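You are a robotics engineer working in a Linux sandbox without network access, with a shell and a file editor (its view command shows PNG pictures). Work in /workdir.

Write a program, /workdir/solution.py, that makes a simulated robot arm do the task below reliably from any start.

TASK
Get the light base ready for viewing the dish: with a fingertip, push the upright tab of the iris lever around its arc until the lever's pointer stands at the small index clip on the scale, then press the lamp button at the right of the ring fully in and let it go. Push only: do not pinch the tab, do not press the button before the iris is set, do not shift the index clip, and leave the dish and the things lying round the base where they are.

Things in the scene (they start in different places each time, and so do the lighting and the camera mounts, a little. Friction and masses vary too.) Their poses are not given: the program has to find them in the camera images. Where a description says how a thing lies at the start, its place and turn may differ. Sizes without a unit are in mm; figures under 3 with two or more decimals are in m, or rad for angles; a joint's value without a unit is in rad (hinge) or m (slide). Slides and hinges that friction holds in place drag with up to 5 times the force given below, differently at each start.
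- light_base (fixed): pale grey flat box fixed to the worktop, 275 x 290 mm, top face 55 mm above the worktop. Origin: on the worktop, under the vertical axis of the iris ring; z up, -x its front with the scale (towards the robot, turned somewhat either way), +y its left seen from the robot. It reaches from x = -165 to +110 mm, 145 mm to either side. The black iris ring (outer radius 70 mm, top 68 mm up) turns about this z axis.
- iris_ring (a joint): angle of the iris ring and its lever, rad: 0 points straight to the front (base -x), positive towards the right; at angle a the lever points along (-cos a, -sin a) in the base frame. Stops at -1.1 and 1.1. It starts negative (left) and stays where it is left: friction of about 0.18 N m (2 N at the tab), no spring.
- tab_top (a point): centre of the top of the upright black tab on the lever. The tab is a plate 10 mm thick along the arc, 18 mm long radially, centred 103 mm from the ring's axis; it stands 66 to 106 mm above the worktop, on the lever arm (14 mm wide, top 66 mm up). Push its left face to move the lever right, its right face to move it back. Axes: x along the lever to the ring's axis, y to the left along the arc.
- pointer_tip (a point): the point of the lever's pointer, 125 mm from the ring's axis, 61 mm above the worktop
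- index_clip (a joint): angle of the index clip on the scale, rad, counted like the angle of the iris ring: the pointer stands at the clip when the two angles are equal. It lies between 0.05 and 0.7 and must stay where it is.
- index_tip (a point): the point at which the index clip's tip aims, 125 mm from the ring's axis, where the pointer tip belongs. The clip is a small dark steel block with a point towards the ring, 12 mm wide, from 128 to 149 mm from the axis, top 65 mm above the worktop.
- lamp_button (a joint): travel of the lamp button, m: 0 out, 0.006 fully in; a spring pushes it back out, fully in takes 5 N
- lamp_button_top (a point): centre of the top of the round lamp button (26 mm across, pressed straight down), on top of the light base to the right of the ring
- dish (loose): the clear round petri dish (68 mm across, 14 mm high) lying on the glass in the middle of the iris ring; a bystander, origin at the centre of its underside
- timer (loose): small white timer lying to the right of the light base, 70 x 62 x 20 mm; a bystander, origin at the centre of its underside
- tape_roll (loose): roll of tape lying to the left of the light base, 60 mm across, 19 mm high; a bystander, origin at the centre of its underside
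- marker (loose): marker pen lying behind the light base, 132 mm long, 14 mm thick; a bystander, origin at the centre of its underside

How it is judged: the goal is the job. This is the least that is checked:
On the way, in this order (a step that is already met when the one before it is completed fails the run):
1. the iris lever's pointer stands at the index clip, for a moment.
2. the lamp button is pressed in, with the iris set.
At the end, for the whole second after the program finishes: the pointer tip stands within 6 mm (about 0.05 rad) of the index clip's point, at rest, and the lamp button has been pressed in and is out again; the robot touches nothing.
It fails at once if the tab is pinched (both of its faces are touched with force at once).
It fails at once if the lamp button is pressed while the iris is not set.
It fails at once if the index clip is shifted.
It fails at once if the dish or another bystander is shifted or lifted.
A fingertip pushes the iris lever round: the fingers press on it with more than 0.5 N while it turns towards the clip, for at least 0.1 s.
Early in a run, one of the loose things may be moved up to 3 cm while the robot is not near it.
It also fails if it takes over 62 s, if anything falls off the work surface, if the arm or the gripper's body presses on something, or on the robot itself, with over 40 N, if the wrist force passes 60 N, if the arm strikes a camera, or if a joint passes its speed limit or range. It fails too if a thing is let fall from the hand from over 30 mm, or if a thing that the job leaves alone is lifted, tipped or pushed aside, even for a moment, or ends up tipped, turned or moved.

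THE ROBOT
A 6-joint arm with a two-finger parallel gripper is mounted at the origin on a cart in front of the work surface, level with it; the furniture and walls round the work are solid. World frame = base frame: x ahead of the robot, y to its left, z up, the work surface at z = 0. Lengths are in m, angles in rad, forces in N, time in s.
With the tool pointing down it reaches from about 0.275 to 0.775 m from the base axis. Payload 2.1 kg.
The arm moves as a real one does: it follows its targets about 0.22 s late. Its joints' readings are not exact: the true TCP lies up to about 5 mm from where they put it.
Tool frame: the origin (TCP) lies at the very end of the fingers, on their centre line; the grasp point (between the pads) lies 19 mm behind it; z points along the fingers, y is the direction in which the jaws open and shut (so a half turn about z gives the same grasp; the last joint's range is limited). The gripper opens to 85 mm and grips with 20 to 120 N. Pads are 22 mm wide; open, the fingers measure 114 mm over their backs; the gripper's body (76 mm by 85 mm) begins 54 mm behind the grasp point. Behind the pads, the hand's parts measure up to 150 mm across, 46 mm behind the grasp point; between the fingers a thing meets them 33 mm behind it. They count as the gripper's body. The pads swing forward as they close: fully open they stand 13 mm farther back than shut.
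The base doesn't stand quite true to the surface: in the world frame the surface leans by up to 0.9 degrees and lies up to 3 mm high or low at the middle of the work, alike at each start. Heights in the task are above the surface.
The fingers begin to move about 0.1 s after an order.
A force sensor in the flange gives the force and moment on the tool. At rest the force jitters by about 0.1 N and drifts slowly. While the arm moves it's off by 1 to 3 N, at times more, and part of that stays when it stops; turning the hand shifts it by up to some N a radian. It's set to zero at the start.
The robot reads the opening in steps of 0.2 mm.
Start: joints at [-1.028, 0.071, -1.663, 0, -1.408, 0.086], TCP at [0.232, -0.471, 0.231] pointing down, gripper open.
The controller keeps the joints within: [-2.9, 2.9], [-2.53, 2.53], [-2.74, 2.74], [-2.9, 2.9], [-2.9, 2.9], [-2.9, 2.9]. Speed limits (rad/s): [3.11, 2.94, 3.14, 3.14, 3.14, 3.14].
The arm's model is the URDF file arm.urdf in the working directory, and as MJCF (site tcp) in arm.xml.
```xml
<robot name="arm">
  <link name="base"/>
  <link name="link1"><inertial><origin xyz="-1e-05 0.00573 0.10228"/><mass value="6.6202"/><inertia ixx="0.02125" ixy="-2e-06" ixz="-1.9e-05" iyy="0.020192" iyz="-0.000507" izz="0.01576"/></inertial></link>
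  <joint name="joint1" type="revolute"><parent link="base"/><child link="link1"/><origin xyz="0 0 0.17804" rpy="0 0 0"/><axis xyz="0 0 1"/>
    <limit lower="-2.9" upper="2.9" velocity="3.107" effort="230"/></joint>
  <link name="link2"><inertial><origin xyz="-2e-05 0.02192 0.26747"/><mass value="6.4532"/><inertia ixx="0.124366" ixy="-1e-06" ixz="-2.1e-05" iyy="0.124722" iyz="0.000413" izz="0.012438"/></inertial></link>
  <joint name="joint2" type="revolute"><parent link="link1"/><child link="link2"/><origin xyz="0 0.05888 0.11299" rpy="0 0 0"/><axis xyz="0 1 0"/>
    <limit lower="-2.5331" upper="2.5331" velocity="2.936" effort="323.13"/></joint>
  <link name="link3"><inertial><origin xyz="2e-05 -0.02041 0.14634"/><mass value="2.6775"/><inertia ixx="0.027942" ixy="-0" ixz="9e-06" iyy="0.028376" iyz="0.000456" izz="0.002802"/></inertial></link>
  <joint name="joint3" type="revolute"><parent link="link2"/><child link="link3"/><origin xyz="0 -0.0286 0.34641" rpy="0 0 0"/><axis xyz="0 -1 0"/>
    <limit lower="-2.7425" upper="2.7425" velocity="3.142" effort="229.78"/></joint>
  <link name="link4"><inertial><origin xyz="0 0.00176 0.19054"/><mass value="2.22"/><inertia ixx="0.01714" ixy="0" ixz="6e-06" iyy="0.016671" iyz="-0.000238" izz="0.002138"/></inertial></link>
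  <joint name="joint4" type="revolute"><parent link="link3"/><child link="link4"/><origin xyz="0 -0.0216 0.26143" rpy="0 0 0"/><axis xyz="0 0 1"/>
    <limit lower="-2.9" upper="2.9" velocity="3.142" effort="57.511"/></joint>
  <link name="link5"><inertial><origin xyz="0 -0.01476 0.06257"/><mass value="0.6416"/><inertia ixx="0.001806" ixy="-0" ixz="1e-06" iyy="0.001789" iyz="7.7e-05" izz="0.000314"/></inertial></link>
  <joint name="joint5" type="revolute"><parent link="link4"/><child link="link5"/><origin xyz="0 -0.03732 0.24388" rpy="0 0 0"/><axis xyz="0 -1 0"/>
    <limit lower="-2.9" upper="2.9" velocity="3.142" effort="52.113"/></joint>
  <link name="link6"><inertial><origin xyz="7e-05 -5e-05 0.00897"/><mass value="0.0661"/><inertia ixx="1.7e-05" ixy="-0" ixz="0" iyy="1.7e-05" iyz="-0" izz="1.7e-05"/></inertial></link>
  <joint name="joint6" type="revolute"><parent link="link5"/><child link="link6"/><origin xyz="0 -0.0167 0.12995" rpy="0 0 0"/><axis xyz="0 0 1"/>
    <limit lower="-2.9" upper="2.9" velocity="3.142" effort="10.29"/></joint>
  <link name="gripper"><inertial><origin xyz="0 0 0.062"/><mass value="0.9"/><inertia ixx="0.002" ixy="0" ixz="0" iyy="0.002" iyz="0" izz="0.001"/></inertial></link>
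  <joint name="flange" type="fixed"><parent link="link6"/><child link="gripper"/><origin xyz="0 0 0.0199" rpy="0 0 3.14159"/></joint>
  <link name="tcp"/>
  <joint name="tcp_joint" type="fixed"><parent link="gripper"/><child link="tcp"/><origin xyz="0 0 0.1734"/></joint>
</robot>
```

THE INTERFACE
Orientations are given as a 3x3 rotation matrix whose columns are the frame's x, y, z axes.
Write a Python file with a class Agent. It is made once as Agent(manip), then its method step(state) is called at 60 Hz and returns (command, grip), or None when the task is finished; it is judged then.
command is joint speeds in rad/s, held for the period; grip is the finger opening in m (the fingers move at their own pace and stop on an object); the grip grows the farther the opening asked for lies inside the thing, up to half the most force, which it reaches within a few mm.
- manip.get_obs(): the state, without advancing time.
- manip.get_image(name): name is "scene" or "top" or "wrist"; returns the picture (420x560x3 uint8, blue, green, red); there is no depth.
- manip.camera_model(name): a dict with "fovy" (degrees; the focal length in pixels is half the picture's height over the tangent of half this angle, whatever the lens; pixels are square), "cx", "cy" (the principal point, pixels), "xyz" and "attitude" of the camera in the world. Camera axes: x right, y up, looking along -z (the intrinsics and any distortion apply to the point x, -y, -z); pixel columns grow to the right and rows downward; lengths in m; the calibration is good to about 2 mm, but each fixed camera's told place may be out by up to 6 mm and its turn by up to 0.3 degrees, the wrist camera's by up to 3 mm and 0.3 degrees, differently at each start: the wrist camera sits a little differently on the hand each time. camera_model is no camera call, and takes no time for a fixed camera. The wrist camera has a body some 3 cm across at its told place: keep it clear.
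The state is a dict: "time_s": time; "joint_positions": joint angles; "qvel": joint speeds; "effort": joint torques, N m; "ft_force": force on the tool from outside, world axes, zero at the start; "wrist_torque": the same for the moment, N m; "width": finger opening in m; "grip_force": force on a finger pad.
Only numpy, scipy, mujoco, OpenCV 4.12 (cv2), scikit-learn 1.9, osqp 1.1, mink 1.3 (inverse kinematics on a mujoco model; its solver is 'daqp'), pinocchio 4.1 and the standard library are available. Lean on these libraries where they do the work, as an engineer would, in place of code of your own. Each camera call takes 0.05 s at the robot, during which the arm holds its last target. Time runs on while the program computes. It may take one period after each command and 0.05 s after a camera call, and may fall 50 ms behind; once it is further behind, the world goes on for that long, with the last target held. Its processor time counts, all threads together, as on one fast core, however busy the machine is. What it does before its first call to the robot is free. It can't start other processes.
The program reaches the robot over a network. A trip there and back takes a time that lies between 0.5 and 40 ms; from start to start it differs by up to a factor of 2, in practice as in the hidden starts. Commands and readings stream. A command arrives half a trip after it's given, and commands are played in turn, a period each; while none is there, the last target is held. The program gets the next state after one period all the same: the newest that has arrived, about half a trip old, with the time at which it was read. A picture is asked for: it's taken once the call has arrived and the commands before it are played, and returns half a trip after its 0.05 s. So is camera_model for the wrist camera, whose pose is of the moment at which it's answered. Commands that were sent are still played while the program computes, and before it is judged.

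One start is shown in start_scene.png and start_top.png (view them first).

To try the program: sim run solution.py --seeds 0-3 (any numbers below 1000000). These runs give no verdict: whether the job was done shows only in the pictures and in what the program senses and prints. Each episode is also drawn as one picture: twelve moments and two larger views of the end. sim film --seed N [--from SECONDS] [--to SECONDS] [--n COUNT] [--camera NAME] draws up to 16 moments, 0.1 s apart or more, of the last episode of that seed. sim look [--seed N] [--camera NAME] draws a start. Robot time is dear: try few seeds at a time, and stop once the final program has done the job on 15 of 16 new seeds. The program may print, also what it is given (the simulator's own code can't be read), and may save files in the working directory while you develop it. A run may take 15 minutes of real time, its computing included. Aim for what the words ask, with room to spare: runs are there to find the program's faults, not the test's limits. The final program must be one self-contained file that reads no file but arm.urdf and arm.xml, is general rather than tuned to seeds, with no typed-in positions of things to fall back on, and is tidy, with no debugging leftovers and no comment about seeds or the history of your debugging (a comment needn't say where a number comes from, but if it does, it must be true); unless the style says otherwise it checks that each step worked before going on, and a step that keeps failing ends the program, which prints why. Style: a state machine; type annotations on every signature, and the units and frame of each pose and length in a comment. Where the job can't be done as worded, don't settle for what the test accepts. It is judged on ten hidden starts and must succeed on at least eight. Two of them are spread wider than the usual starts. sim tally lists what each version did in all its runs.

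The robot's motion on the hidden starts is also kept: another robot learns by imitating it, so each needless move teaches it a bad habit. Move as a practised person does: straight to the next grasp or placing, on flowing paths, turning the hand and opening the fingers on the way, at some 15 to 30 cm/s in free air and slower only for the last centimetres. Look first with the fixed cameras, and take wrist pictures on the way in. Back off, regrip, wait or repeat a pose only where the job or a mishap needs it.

```bash
cd /workdir; ls -la; cat arm.xml; sim --help; nproc
```

View /workdir/start_scene.png

View /workdir/start_top.png

```text
total 704
drwxr-xr-x  3 agent agent   4096 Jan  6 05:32 .
drwxr-xr-x 23 root  root    4096 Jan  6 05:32 ..
-rw-r--r--  1 agent agent   3038 Jan  1  1970 arm.urdf
-rw-r--r--  1 agent agent   2074 Jan  1  1970 arm.xml
drwxr-xr-x  2 agent agent   4096 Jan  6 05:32 pics
-rw-r--r--  1 agent agent 371193 Jan  1  1970 start_scene.png
-rw-r--r--  1 agent agent 325332 Jan  1  1970 start_top.png
<mujoco model="arm">
  <compiler angle="radian" eulerseq="XYZ"/>
  <worldbody>
    <body name="link1" pos="0 0 0.17804" euler="0 0 0">
      <joint name="joint1" axis="0 0 1" range="-2.9 2.9" armature="7.16"/>
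      <inertial pos="-1e-05 0.00573 0.10228" mass="6.6202" fullinertia="0.02125 0.020192 0.01576 -2e-06 -1.9e-05 -0.000507"/>
      <body name="link2" pos="0 0.05888 0.11299" euler="0 0 0">
        <joint name="joint2" axis="0 1 0" range="-2.5331 2.5331" armature="12"/>
        <inertial pos="-2e-05 0.02192 0.26747" mass="6.4532" fullinertia="0.124366 0.124722 0.012438 -1e-06 -2.1e-05 0.000413"/>
        <body name="link3" pos="0 -0.0286 0.34641" euler="0 0 0">
          <joint name="joint3" axis="0 -1 0" range="-2.7425 2.7425" armature="4.16"/>
          <inertial pos="2e-05 -0.02041 0.14634" mass="2.6775" fullinertia="0.027942 0.028376 0.002802 -0 9e-06 0.000456"/>
          <body name="link4" pos="0 -0.0216 0.26143" euler="0 0 0">
            <joint name="joint4" axis="0 0 1" range="-2.9 2.9" armature="0.275"/>
            <inertial pos="0 0.00176 0.19054" mass="2.22" fullinertia="0.01714 0.016671 0.002138 0 6e-06 -0.000238"/>
            <body name="link5" pos="0 -0.03732 0.24388" euler="0 0 0">
              <joint name="joint5" axis="0 -1 0" range="-2.9 2.9" armature="0.25"/>
              <inertial pos="0 -0.01476 0.06257" mass="0.6416" fullinertia="0.001806 0.001789 0.000314 -0 1e-06 7.7e-05"/>
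              <body name="link6" pos="0 -0.0167 0.12995" euler="0 0 0">
                <joint name="joint6" axis="0 0 1" range="-2.9 2.9" armature="0.0277"/>
                <inertial pos="7e-05 -5e-05 0.00897" mass="0.0661" fullinertia="1.7e-05 1.7e-05 1.7e-05 -0 0 -0"/>
                <body name="gripper" pos="0 0 0.0199" euler="0 0 3.14159">
                  <inertial pos="0 0 0.062" mass="0.9" diaginertia="0.002 0.002 0.001"/>
                  <site name="tcp" pos="0 0 0.1734"/>
                </body>
              </body>
            </body>
          </body>
        </body>
      </body>
    </body>
  </worldbody>
</mujoco>usage: sim [-h] {run,look,film,tally} ...

positional arguments:
  {run,look,film,tally}

options:
  -h, --help            show this help message and exit
4
```

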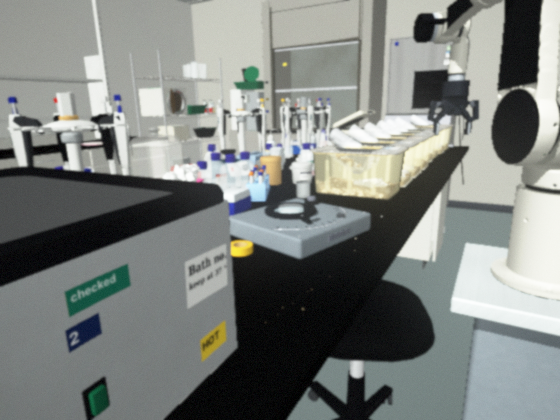

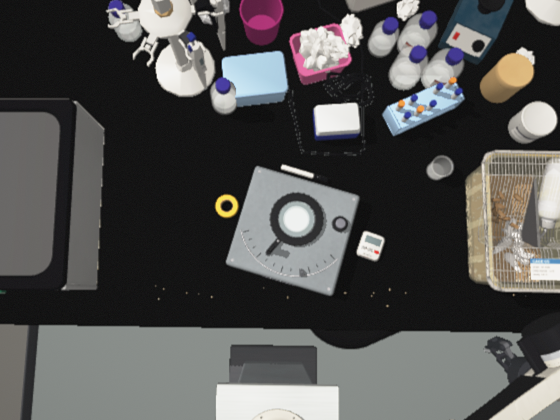

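```bash
cd /workdir; sim run -h; sim look -h; sim film -h; sim tally; for s in 1 2 3; do sim look --seed $s --camera top; done; sim look --seed 1 --camera wrist; ls pics; python -c "import sys; print(sys.version)"; pip list 2>/dev/null | head -50
```

```text
usage: sim run [-h] [--seeds SEEDS] [--film] program

positional arguments:
  program

options:
  -h, --help     show this help message and exit
  --seeds SEEDS
  --film
usage: sim look [-h] [--seed SEED] [--camera CAMERA]

options:
  -h, --help       show this help message and exit
  --seed SEED
  --camera CAMERA
usage: sim film [-h] [--seed SEED] [--from START] [--to STOP] [--n N]
                [--camera CAMERA]

options:
  -h, --help       show this help message and exit
  --seed SEED
  --from START
  --to STOP
  --n N
  --camera CAMERA
no runs yet
picture: /workdir/pics/look_1.png
picture: /workdir/pics/look_2.png
picture: /workdir/pics/look_3.png
picture: /workdir/pics/look_4.png
look_1.png
look_2.png
look_3.png
look_4.png
3.13.15 (main, Aug  5 2026, 12:25:43) [GCC 15.3.0]
```

View /workdir/pics/look_1.png

View /workdir/pics/look_2.png

View /workdir/pics/look_3.png

View /workdir/pics/look_4.png

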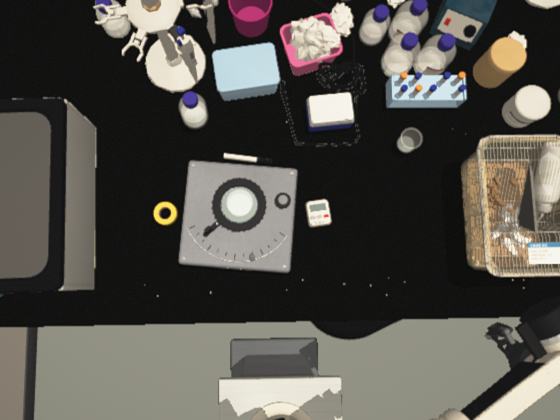

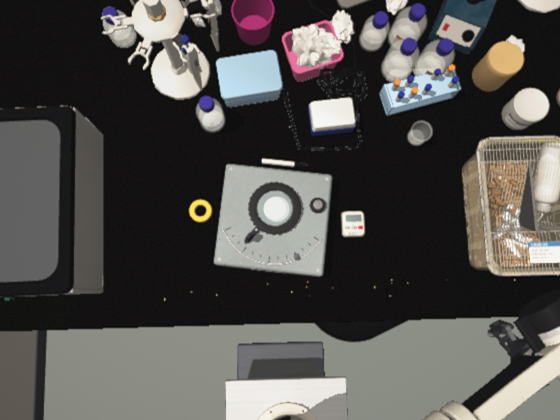

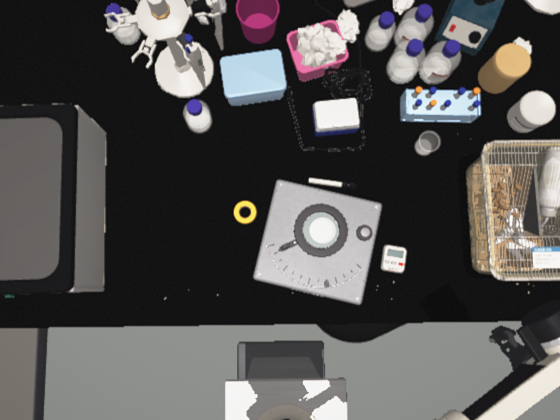

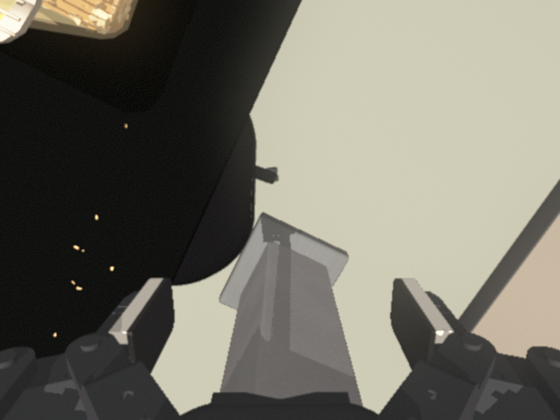

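```bash
cd /workdir; mkdir -p dev; cat > dev/probe0.py <<'E'
import numpy as np, cv2, mujoco, pickle, time
class Agent:
    def __init__(s, m):
        s.m=m; s.n=0
    def step(s, st):
        s.n+=1
        if s.n==1:
            d={'st':st}
            for c in ('scene','top','wrist'):
                d[c]=(s.m.get_image(c), s.m.camera_model(c)); print(c,d[c][1])
            print(st)
            M=mujoco.MjModel.from_xml_path('arm.xml'); D=mujoco.MjData(M); D.qpos[:]=st['joint_positions']; mujoco.mj_kinematics(M,D)
            R=D.site_xmat[0].reshape(3,3); p=D.site_xpos[0]
            print(p,R); print(R.T@(np.array(d['wrist'][1]['xyz'])-p), R.T@np.array(d['wrist'][1]['attitude']))
            pickle.dump(d,open('dev/p0_%d.pkl'%int(time.time()*1000),'wb'))
        if s.n>3: return None
        return np.zeros(6),0.085
E
sim run dev/probe0.py --seeds 0-1; ls dev pics
```

```text
seed 0: ran (1.5 s)
  peaks (forces smoothed over 0.04 s; joint_speed as a share of its limit): {'wrist_N': 0.02, 'joint_speed': 0.0}
  printed:
    scene {'fovy': 57.731648889404404, 'cx': 274.7092721188062, 'cy': 208.40846516006494, 'xyz': array([0.09500753, 0.82787857, 0.32116171]), 'attitude': array([[-0.8685096 ,  0.09243894, -0.48697651],
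           [-0.49440741, -0.23170038,  0.83778055],
           [-0.0353891 ,  0.96838524,  0.2469365 ]])}
    top {'fovy': 44.42165065745638, 'cx': 267.7063384123373, 'cy': 212.97490991729902, 'xyz': array([0.38003246, 0.03900256, 1.38300207]), 'attitude': array([[ 0.00262706,  0.98585983, -0.16755149],
           [-0.99998106,  0.00165723, -0.00592777],
           [-0.00556628,  0.16756389,  0.9858455 ]])}
    wrist {'fovy': 59.23068370975132, 'cx': 285.36859780374107, 'cy': 211.6797086751158, 'xyz': array([ 0.26291398, -0.53658793,  0.37363481]), 'attitude': array([[-0.89741664,  0.42327374,  0.12442955],
           [-0.44118234, -0.86019419, -0.25578135],
           [-0.00123195, -0.28443857,  0.95869348]])}
    {'time_s': 0.0, 'joint_positions': array([-1.02750985e+00,  7.06219199e-02, -1.66330546e+00,  7.69168168e-05,
           -1.40770697e+00,  8.64612096e-02]), 'qvel': array([ 0.00090612, -0.0007883 , -0.00164769, -0.0013767 , -0.00233129,
           -0.00015059]), 'effort': array([-2.48751961e-01, -2.79884009e+01,  2.39614625e+01, -8.24495119e-01,
           -1.06962449e-02,  9.92012873e-03]), 'ft_force': array([0., 0., 0.]), 'wrist_torque': array([-4.33364284e-05, -6.09757392e-04,  3.68848588e-04]), 'grip_force': 0.0, 'width': 0.08549999999999999}
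    [ 0.23159124 -0.47114794  0.23125578] [[ 4.41092318e-01 -8.97461735e-01  4.34129101e-05]
     [-8.97461735e-01 -4.41092314e-01  7.49278116e-05]
     [-4.80957428e-05 -7.20115077e-05 -9.99999996e-01]]
    [ 0.07253926  0.00074386 -0.14238257] [[ 1.00741434e-04  9.58707845e-01  2.84392789e-01]
     [ 9.99999322e-01 -4.26459127e-04  1.08339014e-03]
     [ 1.15993653e-03  2.84392488e-01 -9.58707238e-01]]
seed 1: ran (1.5 s)
  peaks (forces smoothed over 0.04 s; joint_speed as a share of its limit): {'wrist_N': 0.02, 'joint_speed': 0.0}
  printed:
    scene {'fovy': 57.731648889404404, 'cx': 274.7092721188062, 'cy': 208.40846516006494, 'xyz': array([0.11115748, 0.84624165, 0.32409559]), 'attitude': array([[-0.84989765,  0.12162203, -0.51272026],
           [-0.52672675, -0.22425802,  0.81991906],
           [-0.01526141,  0.96691076,  0.25465794]])}
    top {'fovy': 44.42165065745638, 'cx': 267.7063384123373, 'cy': 212.97490991729902, 'xyz': array([0.37984287, 0.02834712, 1.37843387]), 'attitude': array([[-0.01914606,  0.98949844, -0.14326988],
           [-0.99980926, -0.01950119, -0.0010748 ],
           [-0.00385745,  0.14322197,  0.98968307]])}
    wrist {'fovy': 59.23068370975132, 'cx': 285.36859780374107, 'cy': 211.6797086751158, 'xyz': array([ 0.26291453, -0.53658755,  0.37363075]), 'attitude': array([[-0.89741664,  0.42327374,  0.12442955],
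           [-0.44118234, -0.86019419, -0.25578135],
           [-0.00123195, -0.28443857,  0.95869348]])}
    {'time_s': 0.0, 'joint_positions': array([-1.02749178e+00,  7.06384845e-02, -1.66333066e+00,  5.89253444e-05,
           -1.40770187e+00,  8.65090184e-02]), 'qvel': array([-0.00053924,  0.00023057, -0.00133943, -0.00059381,  0.00169067,
            0.00167312]), 'effort': array([-2.43360633e-01, -2.80210022e+01,  2.39737674e+01, -8.20802982e-01,
            1.67767616e-02,  2.31274073e-02]), 'ft_force': array([0., 0., 0.]), 'wrist_torque': array([0.00706744, 0.00471135, 0.00266309]), 'grip_force': 0.0, 'width': 0.08549999999999999}
    [ 0.23158998 -0.47113867  0.23123551] [[ 4.41068252e-01 -8.97473563e-01  9.26003975e-06]
     [-8.97473559e-01 -4.41068250e-01  9.71371246e-05]
     [-8.30936918e-05 -5.11547426e-05 -9.99999995e-01]]
    [ 0.07254307  0.00074718 -0.14240131] [[ 1.27597900e-04  9.58717785e-01  2.84359267e-01]
     [ 9.99999295e-01 -4.58098172e-04  1.09575840e-03]
     [ 1.18078753e-03  2.84358927e-01 -9.58717167e-01]]
seed 0 drawn, picture: /workdir/pics/film_2_0.png
seed 1 drawn, picture: /workdir/pics/film_2_1.png
2 run
dev:
p0_1799213569781.pkl
p0_1799213570279.pkl
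probe0.py

pics:
film_2_0.png
film_2_1.png
look_1.png
look_2.png
look_3.png
look_4.png
```

```bash
cd /workdir; cat > dev/v0.py <<'E'
import cv2,numpy as np
ims=[cv2.imread(f) for f in ['start_top.png','pics/look_1.png','pics/look_2.png','pics/look_3.png']]
cs=[(295,230),(240,215),(275,220),(318,240)]
t=[cv2.resize(i[y-80:y+80,x-80:x+80],None,fx=4,fy=4,interpolation=cv2.INTER_CUBIC) for i,(x,y) in zip(ims,cs)]
cv2.imwrite('dev/o.png',np.vstack([np.hstack(t[:2]),np.hstack(t[2:])]))
E
python dev/v0.py
```

View /workdir/dev/o.png

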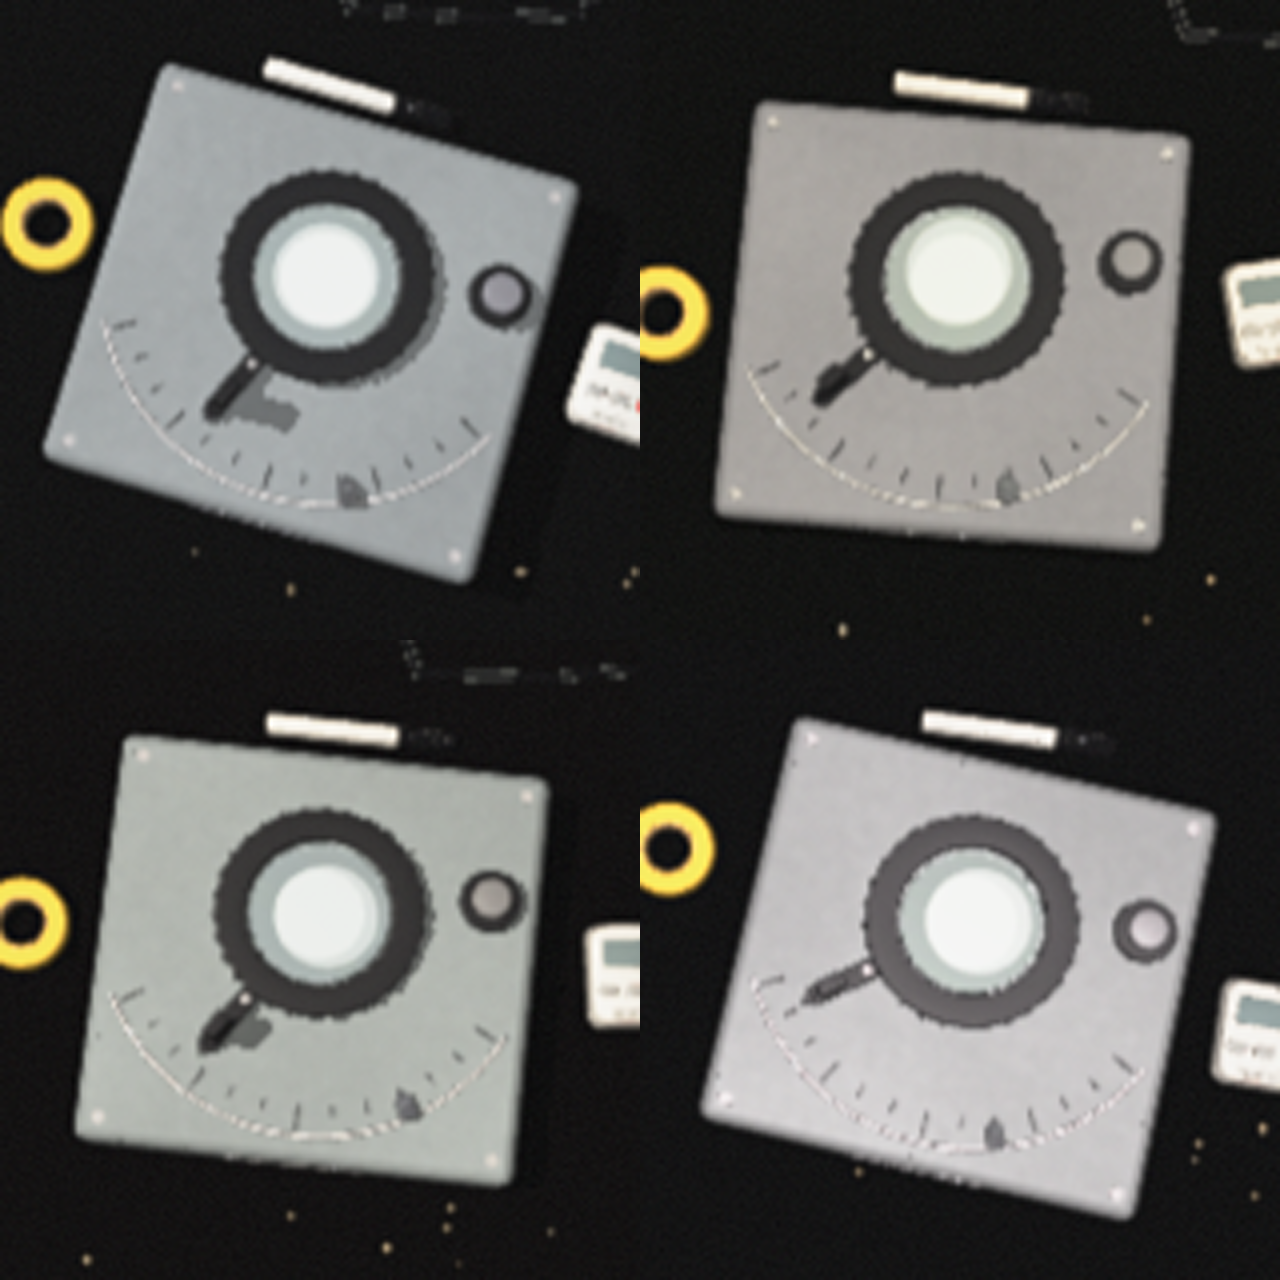

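```bash
cd /workdir; cat > dev/lib.py <<'E'
import numpy as np, cv2, mujoco
class View:
    def __init__(s,img,m):
        s.img=img; s.gray=cv2.cvtColor(img,cv2.COLOR_BGR2GRAY).astype(np.float32)
        s.f=img.shape[0]/2/np.tan(np.radians(m['fovy'])/2); s.c=np.array([m['cx'],m['cy']])
        s.p=np.array(m['xyz']); s.R=np.array(m['attitude'])
    def project(s,P):
        q=(P-s.p)@s.R
        return s.c+s.f*np.stack([q[...,0],-q[...,1]],-1)/-q[...,2:3]
    def sample(s,P,src=None):
        uv=s.project(P).astype(np.float32)
        return cv2.remap(s.gray if src is None else src,uv,None,cv2.INTER_LINEAR)
def polar(c,r,a,z):
    r,a=np.broadcast_arrays(r,a)
    return np.stack([c[0]+r*np.cos(a),c[1]+r*np.sin(a),z+0*r],-1)
def find_top(v):
    st=.003
    X,Y=np.meshgrid(np.arange(.2,.95,st),np.arange(-.5,.5,st),indexing='ij')
    g=v.sample(np.stack([X,Y,0*X+.065],-1))
    k=np.arange(-33,34)*st; r=np.hypot(*np.meshgrid(k,k))
    T=1-((r>.047)&(r<.07)).astype(np.float32)
    sc=cv2.matchTemplate(g,T,cv2.TM_CCOEFF_NORMED)
    i,j=np.unravel_index(sc.argmax(),sc.shape)
    c=np.array([X[i+33,j+33],Y[i+33,j+33]])
    a=np.pi+np.arange(-1.6,1.6,.01)
    lev=v.sample(polar(c,np.linspace(.088,.112,8)[:,None],a[None],.066)).mean(0)
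    al=a[cv2.blur(lev[None],(11,1))[0].argmin()]
    cl=v.sample(polar(c,np.linspace(.133,.145,6)[:,None],a[None],.064)).mean(0)
    cl=cv2.blur(cl[None],(9,1))[0]; cl[(a<al+.4)|(a>np.pi+.75)]=999
    return c,al,a[cl.argmin()],sc.max()
class Arm:
    def __init__(s):
        s.M=mujoco.MjModel.from_xml_path('arm.xml'); s.D=mujoco.MjData(s.M)
    def fk(s,q):
        s.D.qpos[:]=q; mujoco.mj_kinematics(s.M,s.D); mujoco.mj_comPos(s.M,s.D)
        return s.D.site_xpos[0].copy(), s.D.site_xmat[0].reshape(3,3).copy()
    def ik(s,q,x):
        c,n=np.cos(x[3]),np.sin(x[3]); Rd=np.array([[c,n,0],[n,-c,0],[0,0,-1]]); J=np.zeros((6,6))
        for _ in range(3):
            p,R=s.fk(q); mujoco.mj_jacSite(s.M,s.D,J[:3],J[3:],0)
            e=np.r_[x[:3]-p,.5*np.cross(R.T,Rd.T).sum(0)]
            q=q+np.linalg.solve(J,e)
        return q
E
cat > dev/probe1.py <<'E'
import sys; sys.path.insert(0,'/workdir/dev')
import pickle,time
exec(open('/workdir/dev/lib.py').read())
class Agent:
    def __init__(s,m):
        s.m=m; s.arm=Arm(); s.g=s.run(); s.log=[]; s.shots=[]
    def step(s,st):
        s.st=st
        v=next(s.g,None)
        if v is None:
            pickle.dump((s.shots,s.log),open('dev/p1_%d.pkl'%int(time.time()*1000),'wb')); return None
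        s.log.append((st,s.q.copy(),s.x.copy()))
        return v,0.0
    def shot(s,n):
        im=s.m.get_image(n); m=s.m.camera_model(n); s.shots.append((n,im,m,s.st)); return View(im,m)
    def go(s,x,T,w=.5):
        x0=s.x.copy(); n=int(T*60)
        for i in range(1,n+1+int(w*60)):
            u=min(i/n,1); s.x=x0+(x-x0)*u**3*(10-15*u+6*u*u); q=s.arm.ik(s.q,s.x); v=(q-s.q)*60; s.q=q; yield v
    def run(s):
        s.q=np.array(s.st['joint_positions']); p,R=s.arm.fk(s.q); s.x=np.r_[p,np.arctan2(R[1,0],R[0,0])]
        c,al,ac,sc=find_top(s.shot('top')); print(c,al-np.pi,ac-np.pi,sc)
        def at(a,z,r=.103): return np.r_[polar(c,r,a,z),max(a-1.5*np.pi,-2.5)]
        yield from s.go(at(al-.3,.2),2.5); s.shot('wrist')
        yield from s.go(at(al-.3,.135),.8); s.shot('wrist')
        yield from s.go(at(al-.3,.09),.8); s.shot('wrist')
        a0=al-.3; a1=ac-.156-.1
        for i in range(1,151):
            u=i/150; s.x=at(a0+(a1-a0)*u**3*(10-15*u+6*u*u),.09); q=s.arm.ik(s.q,s.x); v=(q-s.q)*60; s.q=q; yield v
        yield from s.go(s.x.copy(),.1); s.shot('wrist')
        yield from s.go(at(a1+.1,.09),.6); s.shot('wrist')
        yield from s.go(at(a1+.05,.14),.8); s.shot('wrist')
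        x=s.x.copy(); x[:2]=c+[0,-.11]
        yield from s.go(x,1); s.shot('wrist')
E
python - <<'E'
import sys,pickle,glob; sys.path.insert(0,'dev')
from lib import *
for f in sorted(glob.glob('dev/p0_*')):
    d=pickle.load(open(f,'rb')); print(find_top(View(*d['top'])))
E
```

```text
(array([0.593, 0.106]), np.float64(2.2815926535897937), np.float64(3.3715926535897944), np.float32(0.8067766))
(array([ 0.557, -0.104]), np.float64(2.641592653589794), np.float64(3.741592653589795), np.float32(0.8796016))
```

```bash
cd /workdir; sim run dev/probe1.py --seeds 1; cat > dev/v1.py <<'E'
import sys,pickle,glob; sys.path.insert(0,'dev')
from lib import *
shots,log=pickle.load(open(sorted(glob.glob('dev/p1_*'))[-1],'rb'))
ims=[s[1] for s in shots]; ims+=[ims[0]*0]*(9-len(ims))
cv2.imwrite('dev/o.png',np.vstack([np.hstack(ims[i:i+3]) for i in (0,3,6)]))
A=Arm()
for st,q,x in log[::12]:
    p,R=A.fk(st['joint_positions']); print('%.2f'%st['time_s'],np.round(x,4),np.round((p-x[:3])*1e3,1),np.round(st['ft_force'],1),round(st['width'],4),round(st['grip_force'],1))
E
python dev/v1.py
```

View /workdir/dev/o.png

```text
seed 1: ran (14.31 s)
  peaks (forces smoothed over 0.04 s; joint_speed as a share of its limit): {'wrist_N': 12.34, 'joint_speed': 0.71}
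  printed:
    [0.593 0.106] -0.8599999999999994 0.23000000000000131 0.806665
seed 1 drawn, picture: /workdir/pics/film_3_1.png
1 run
0.00 [ 0.2316 -0.4711  0.2312 -1.114 ] [-0. -0.  0.] [0. 0. 0.] 0.0855 0.0
0.25 [ 0.2334 -0.4673  0.2311 -1.1219] [-1.8 -3.8  0.3] [-0.2  0.  -0.6] 0.0731 0.0
0.45 [ 0.243  -0.4473  0.2301 -1.1632] [ -9.4 -19.7   1.1] [-0.5 -0.   0.6] 0.0439 0.0
0.65 [ 0.2636 -0.404   0.2281 -1.2527] [-21.1 -44.3   2. ] [-0.2 -0.2 -0.7] 0.0124 0.0
0.85 [ 0.2957 -0.3368  0.225  -1.3913] [-33.5 -71.6   3.5] [-1.3 -1.5 -0. ] 0.0 0.0
1.05 [ 0.337  -0.2502  0.221  -1.57  ] [-43.2 -95.4   5.3] [-2.  -1.5  0.8] 0.0 0.0
1.25 [ 0.3837 -0.1521  0.2164 -1.7724] [ -48.6 -111.2    6.5] [-1.4 -1.2  0.5] 0.0 0.0
1.45 [ 0.4313 -0.0524  0.2118 -1.9782] [ -49.8 -116.3    7.2] [-0.3  0.2 -0.3] 0.0 0.0
1.65 [ 0.4749  0.039   0.2075 -2.1669] [ -47.2 -109.7    6.9] [-3.5  0.9 -0.6] 0.0 0.0
1.85 [ 0.5103  0.1134  0.204  -2.3203] [-40.2 -92.2   6.2] [-2.5  0.5  2.4] 0.0 0.0
2.05 [ 0.5349  0.1649  0.2017 -2.4266] [-29.9 -66.7   4.5] [-3.5  0.3  0.1] 0.0 0.0
2.25 [ 0.548   0.1922  0.2004 -2.4831] [-17.6 -38.3   2.4] [-2.7  1.4 -0.5] 0.0 0.0
2.45 [ 0.5518  0.2002  0.2    -2.4995] [ -7.2 -14.4   0.7] [-4.1  0.3 -0. ] 0.0 0.0
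2.65 [ 0.5519  0.2004  0.2    -2.5   ] [-1.7 -3.2  0.4] [-4.4  0.7  0.3] 0.0 0.0
2.85 [ 0.5519  0.2004  0.2    -2.5   ] [-0.2 -1.   0.6] [-4.5  0.5 -0.1] 0.0 0.0
3.05 [ 0.5519  0.2004  0.2    -2.5   ] [-0.  -0.3  0.3] [-4.8  0.3 -0.1] 0.0 0.0
3.30 [ 0.5519  0.2004  0.1918 -2.5   ] [-0.  -0.1  8.2] [-5.2  0.   0.2] 0.0 0.0
3.50 [ 0.5519  0.2004  0.165  -2.5   ] [ 0.6  0.2 27.1] [-4.   1.  -0.1] 0.0 0.0
3.70 [ 0.5519  0.2004  0.1404 -2.5   ] [ 0.1  0.1 27.5] [-4.4  0.3 -0.7] 0.0 0.0
3.90 [ 0.5519  0.2004  0.135  -2.5   ] [-0.3 -0.1  9.8] [-4.9  0.6  0.4] 0.0 0.0
4.10 [ 0.5519  0.2004  0.135  -2.5   ] [ 0. -0.  2.] [-4.7  1.  -0.5] 0.0 0.0
4.30 [ 0.5519  0.2004  0.135  -2.5   ] [0.2 0.1 0.8] [-4.7  0.8  0.2] 0.0 0.0
4.55 [ 0.5519  0.2004  0.1339 -2.5   ] [0.1 0.  1.3] [-4.7  0.7 -0.1] 0.0 0.0
4.75 [ 0.5519  0.2004  0.121  -2.5   ] [ 0.2  0.1 12.4] [-4.3  1.   0.8] 0.0 0.0
4.95 [ 0.5519  0.2004  0.1009 -2.5   ] [ 0.2  0.1 21.1] [-4.4 -0.3  0.4] 0.0 0.0
5.15 [ 0.5519  0.2004  0.0904 -2.5   ] [-0.2 -0.1 13.2] [-4.1  0.6  1.1] 0.0 0.0
5.35 [ 0.5519  0.2004  0.09   -2.5   ] [-0.2 -0.1  2.8] [-4.4  0.2  0.4] 0.0 0.0
5.55 [ 0.5519  0.2004  0.09   -2.5   ] [0.2 0.  0.8] [-4.4  0.4  0.8] 0.0 0.0
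5.75 [ 0.5519  0.2004  0.09   -2.5   ] [0.1 0.  0.3] [-4.5  0.6  0.8] 0.0 0.0
6.00 [ 0.5513  0.2002  0.09   -2.5   ] [0.7 0.3 0.1] [-5.2  0.1  1. ] 0.0 0.0
6.20 [ 0.5481  0.1987  0.09   -2.5   ] [ 2.8  1.3 -0.8] [-4.9  0.9  0.6] 0.0 0.0
6.40 [ 0.5414  0.1952  0.09   -2.5   ] [ 6.6  3.5 -0.4] [-4.7  0.9  0.5] 0.0 0.0
6.60 [ 0.5317  0.1888  0.09   -2.5   ] [10.2  7.1 -0. ] [-3.3  1.1 -0.3] 0.0 0.0
6.80 [ 0.5203  0.1789  0.09   -2.3577] [13.6 11.5  0.2] [ 3.4  5.5 -7.6] 0.0 4.0
7.00 [ 0.5093  0.166   0.09   -2.1921] [13.4 15.2 -0. ] [ 2.   6.7 -7.8] 0.0 4.1
7.20 [ 0.5004  0.1511  0.09   -2.0237] [10.8 18.  -0.3] [-1.2  8.4 -8.5] -0.0 4.2
7.40 [ 0.4946  0.1363  0.09   -1.8694] [ 6.8 18.6 -0.3] [-4.2  9.8 -6.5] -0.0 4.2
7.60 [ 0.4915  0.1237  0.09   -1.7438] [ 3.  16.7 -0.3] [-7.4 10.6 -4.2] -0.0 4.3
7.80 [ 0.4904  0.1148  0.09   -1.6568] [ 0.4 12.7 -0.3] [-8.3  9.3 -1. ] -0.0 4.2
8.00 [ 0.4901  0.1101  0.09   -1.6106] [-1.   8.  -0.3] [-8.3  9.  -0.5] -0.0 4.2
8.20 [ 0.49    0.1087  0.09   -1.5972] [-1.7  3.9 -0.4] [-8.5  9.1 -0.8] -0.0 4.1
8.40 [ 0.49    0.1087  0.09   -1.5968] [-1.9  1.8 -0.4] [-9.2  8.1  0.2] -0.0 4.1
8.60 [ 0.49    0.1087  0.09   -1.5968] [-1.9  1.4 -0.4] [-10.    8.5   0.4] -0.0 4.1
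8.80 [ 0.49    0.1087  0.09   -1.5968] [-1.9  1.4 -0.4] [-10.2   8.3   0.3] -0.0 4.1
9.06 [ 0.49    0.1081  0.09   -1.5914] [-2.   1.9 -0.4] [-10.2   8.2   0.6] -0.0 4.1
9.26 [ 0.4902  0.103   0.09   -1.5416] [-2.1  6.2 -0.5] [-9.4  8.7  0.6] -0.0 4.1
9.46 [ 0.4903  0.0986  0.09   -1.4989] [-2.2  6.4 -0.5] [-9.5  8.1 -0.6] -0.0 4.3
9.66 [ 0.4903  0.0984  0.09   -1.4968] [-2.2  2.5 -0.6] [-9.5  7.4  0.1] -0.0 4.1
9.86 [ 0.4903  0.0984  0.09   -1.4968] [-2.2  1.4 -0.6] [-10.6   7.6   0.5] -0.0 4.1
10.06 [ 0.4903  0.0984  0.09   -1.4968] [-2.2  1.3 -0.6] [-10.8   7.5   0.4] -0.0 4.1
10.31 [ 0.4902  0.099   0.0963 -1.5031] [-2.1  0.6 -6.9] [-9.1  7.3 -3.5] -0.0 3.9
10.51 [ 0.4901  0.1012  0.117  -1.5237] [ -1.7  -1.5 -22.1] [-1.1  5.4 -6.3] 0.0 2.8
10.71 [ 0.4901  0.1031  0.1359 -1.5427] [  0.   -2.8 -21.6] [-0.8 -0.8  0.1] 0.0 0.0
10.91 [ 0.49    0.1035  0.14   -1.5468] [ 0.6 -1.  -7.5] [-0.9 -0.  -0.1] 0.0 0.0
11.11 [ 0.49    0.1035  0.14   -1.5468] [ 0.1 -0.3 -1.5] [-0.8  0.1 -0.6] 0.0 0.0
11.31 [ 0.49    0.1035  0.14   -1.5468] [-0.1 -0.2 -0.5] [-1.  -0.5 -0.8] 0.0 0.0
11.56 [ 0.4914  0.1021  0.14   -1.5468] [-1.3  1.2 -0.1] [-0.6 -0.6 -0.6] 0.0 0.0
11.76 [ 0.5092  0.0835  0.14   -1.5468] [-16.7  18.3   1. ] [-1.2  0.3 -0.5] 0.0 0.0
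11.96 [ 0.5447  0.0464  0.14   -1.5468] [-35.7  38.6   1. ] [-1.1  0.3  0.9] 0.0 0.0
12.16 [ 0.5784  0.0112  0.14   -1.5468] [-37.6  40.4   0.6] [-0.8  0.4 -0.7] 0.0 0.0
12.36 [ 0.5925 -0.0035  0.14   -1.5468] [-19.9  21.   -0.5] [-0.9 -0.4 -0.1] 0.0 0.0
12.56 [ 0.593  -0.004   0.14   -1.5468] [-4.6  3.8 -1.2] [-0.7 -0.4  0.3] 0.0 0.0
12.76 [ 0.593  -0.004   0.14   -1.5468] [-0.8  1.2  0.4] [-2.1  0.4  0.6] 0.0 0.0
```

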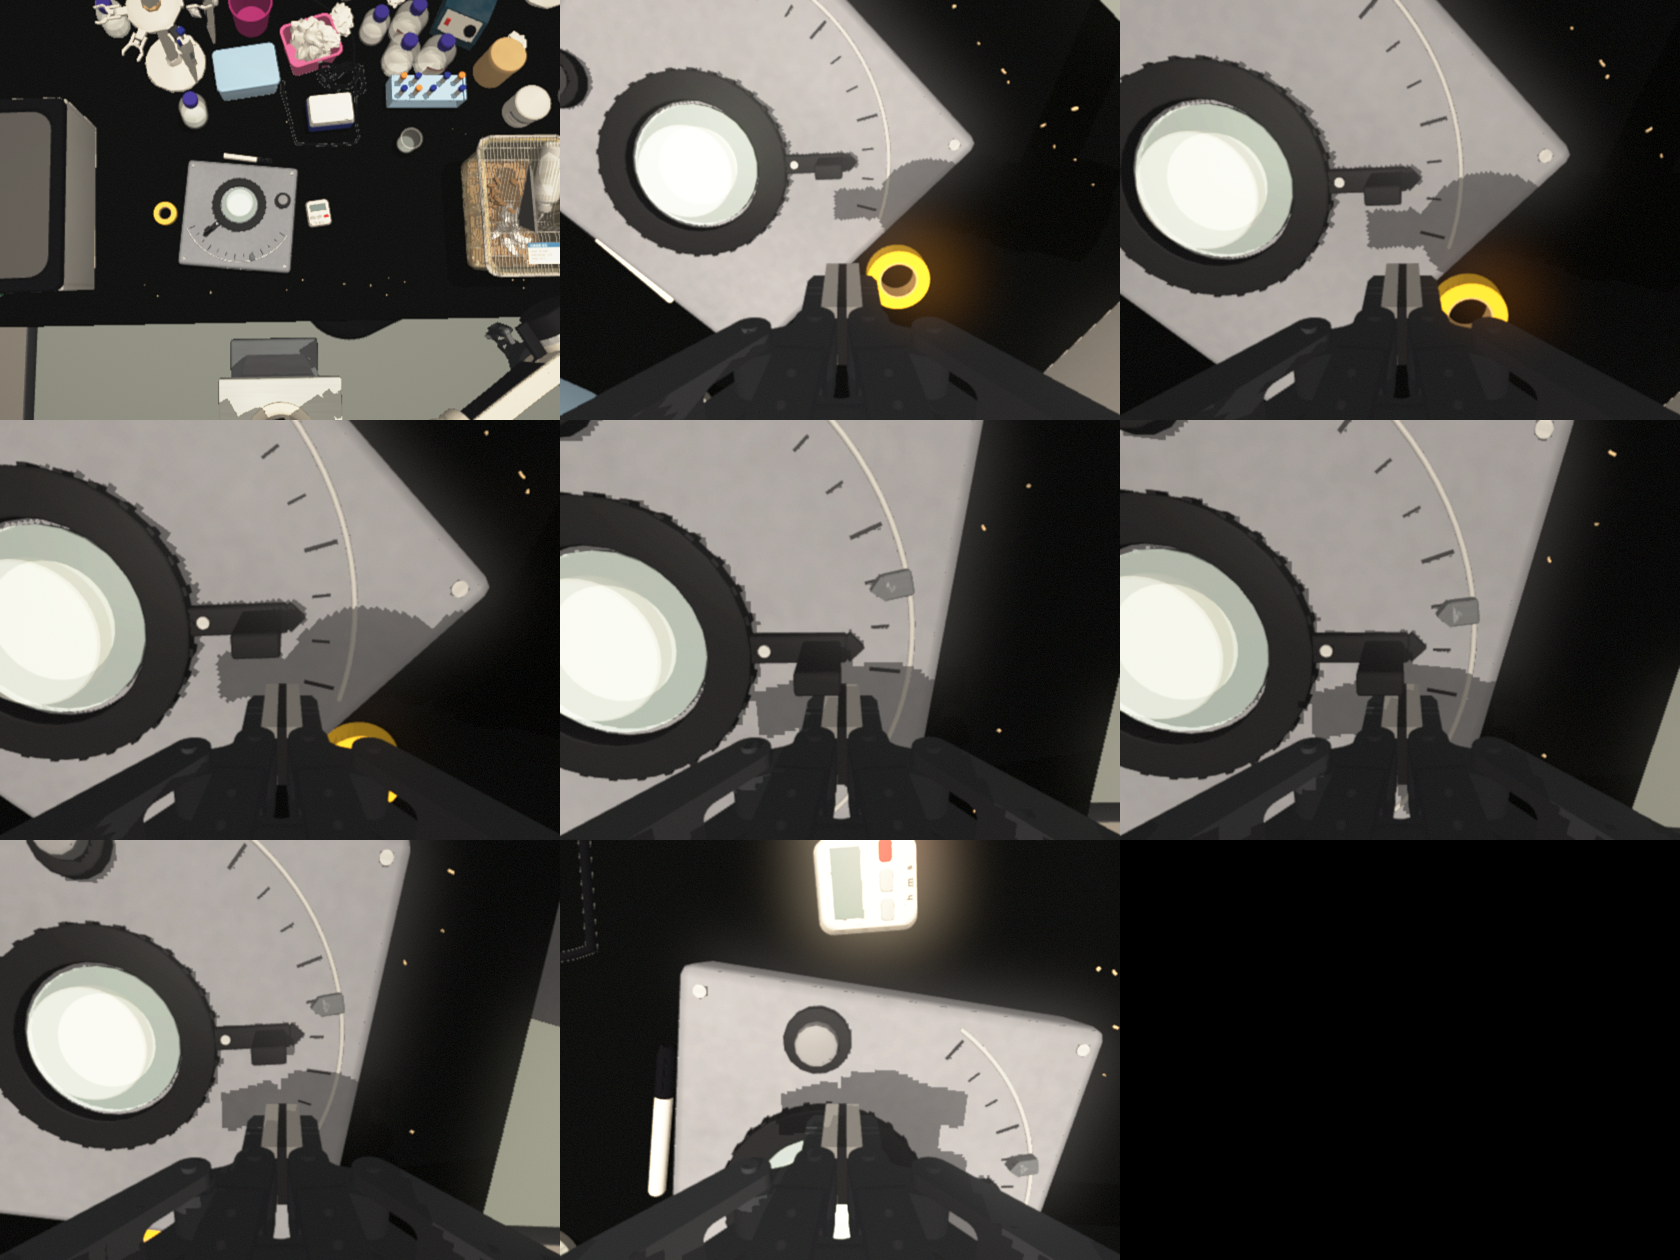

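```bash
cd /workdir; cat > dev/v2.py <<'E'
import sys,pickle,glob; sys.path.insert(0,'dev')
from lib import *
shots,log=pickle.load(open(sorted(glob.glob('dev/p1_*'))[-1],'rb'))
o=[]
X,Y=np.meshgrid(.76-np.arange(800)*.0004,.27-np.arange(800)*.0004,indexing='ij')
X=X-.02
for k in (1,5,6,7):
    v=View(shots[k][1],shots[k][2]); im=v.sample(np.stack([X,Y,X*0+.066],-1),v.img)
    o.append((255*(im/255.)**.6).astype(np.uint8))
cv2.imwrite('dev/o.png',np.vstack([np.hstack(o[:2]),np.hstack(o[2:])]))
im=shots[5][1]; cv2.imwrite('dev/o2.png',cv2.resize((255*(im[130:330,150:400]/255.)**.6).astype(np.uint8),None,fx=5,fy=5,interpolation=cv2.INTER_CUBIC))
E
python dev/v2.py
```

View /workdir/dev/o.png

View /workdir/dev/o2.png

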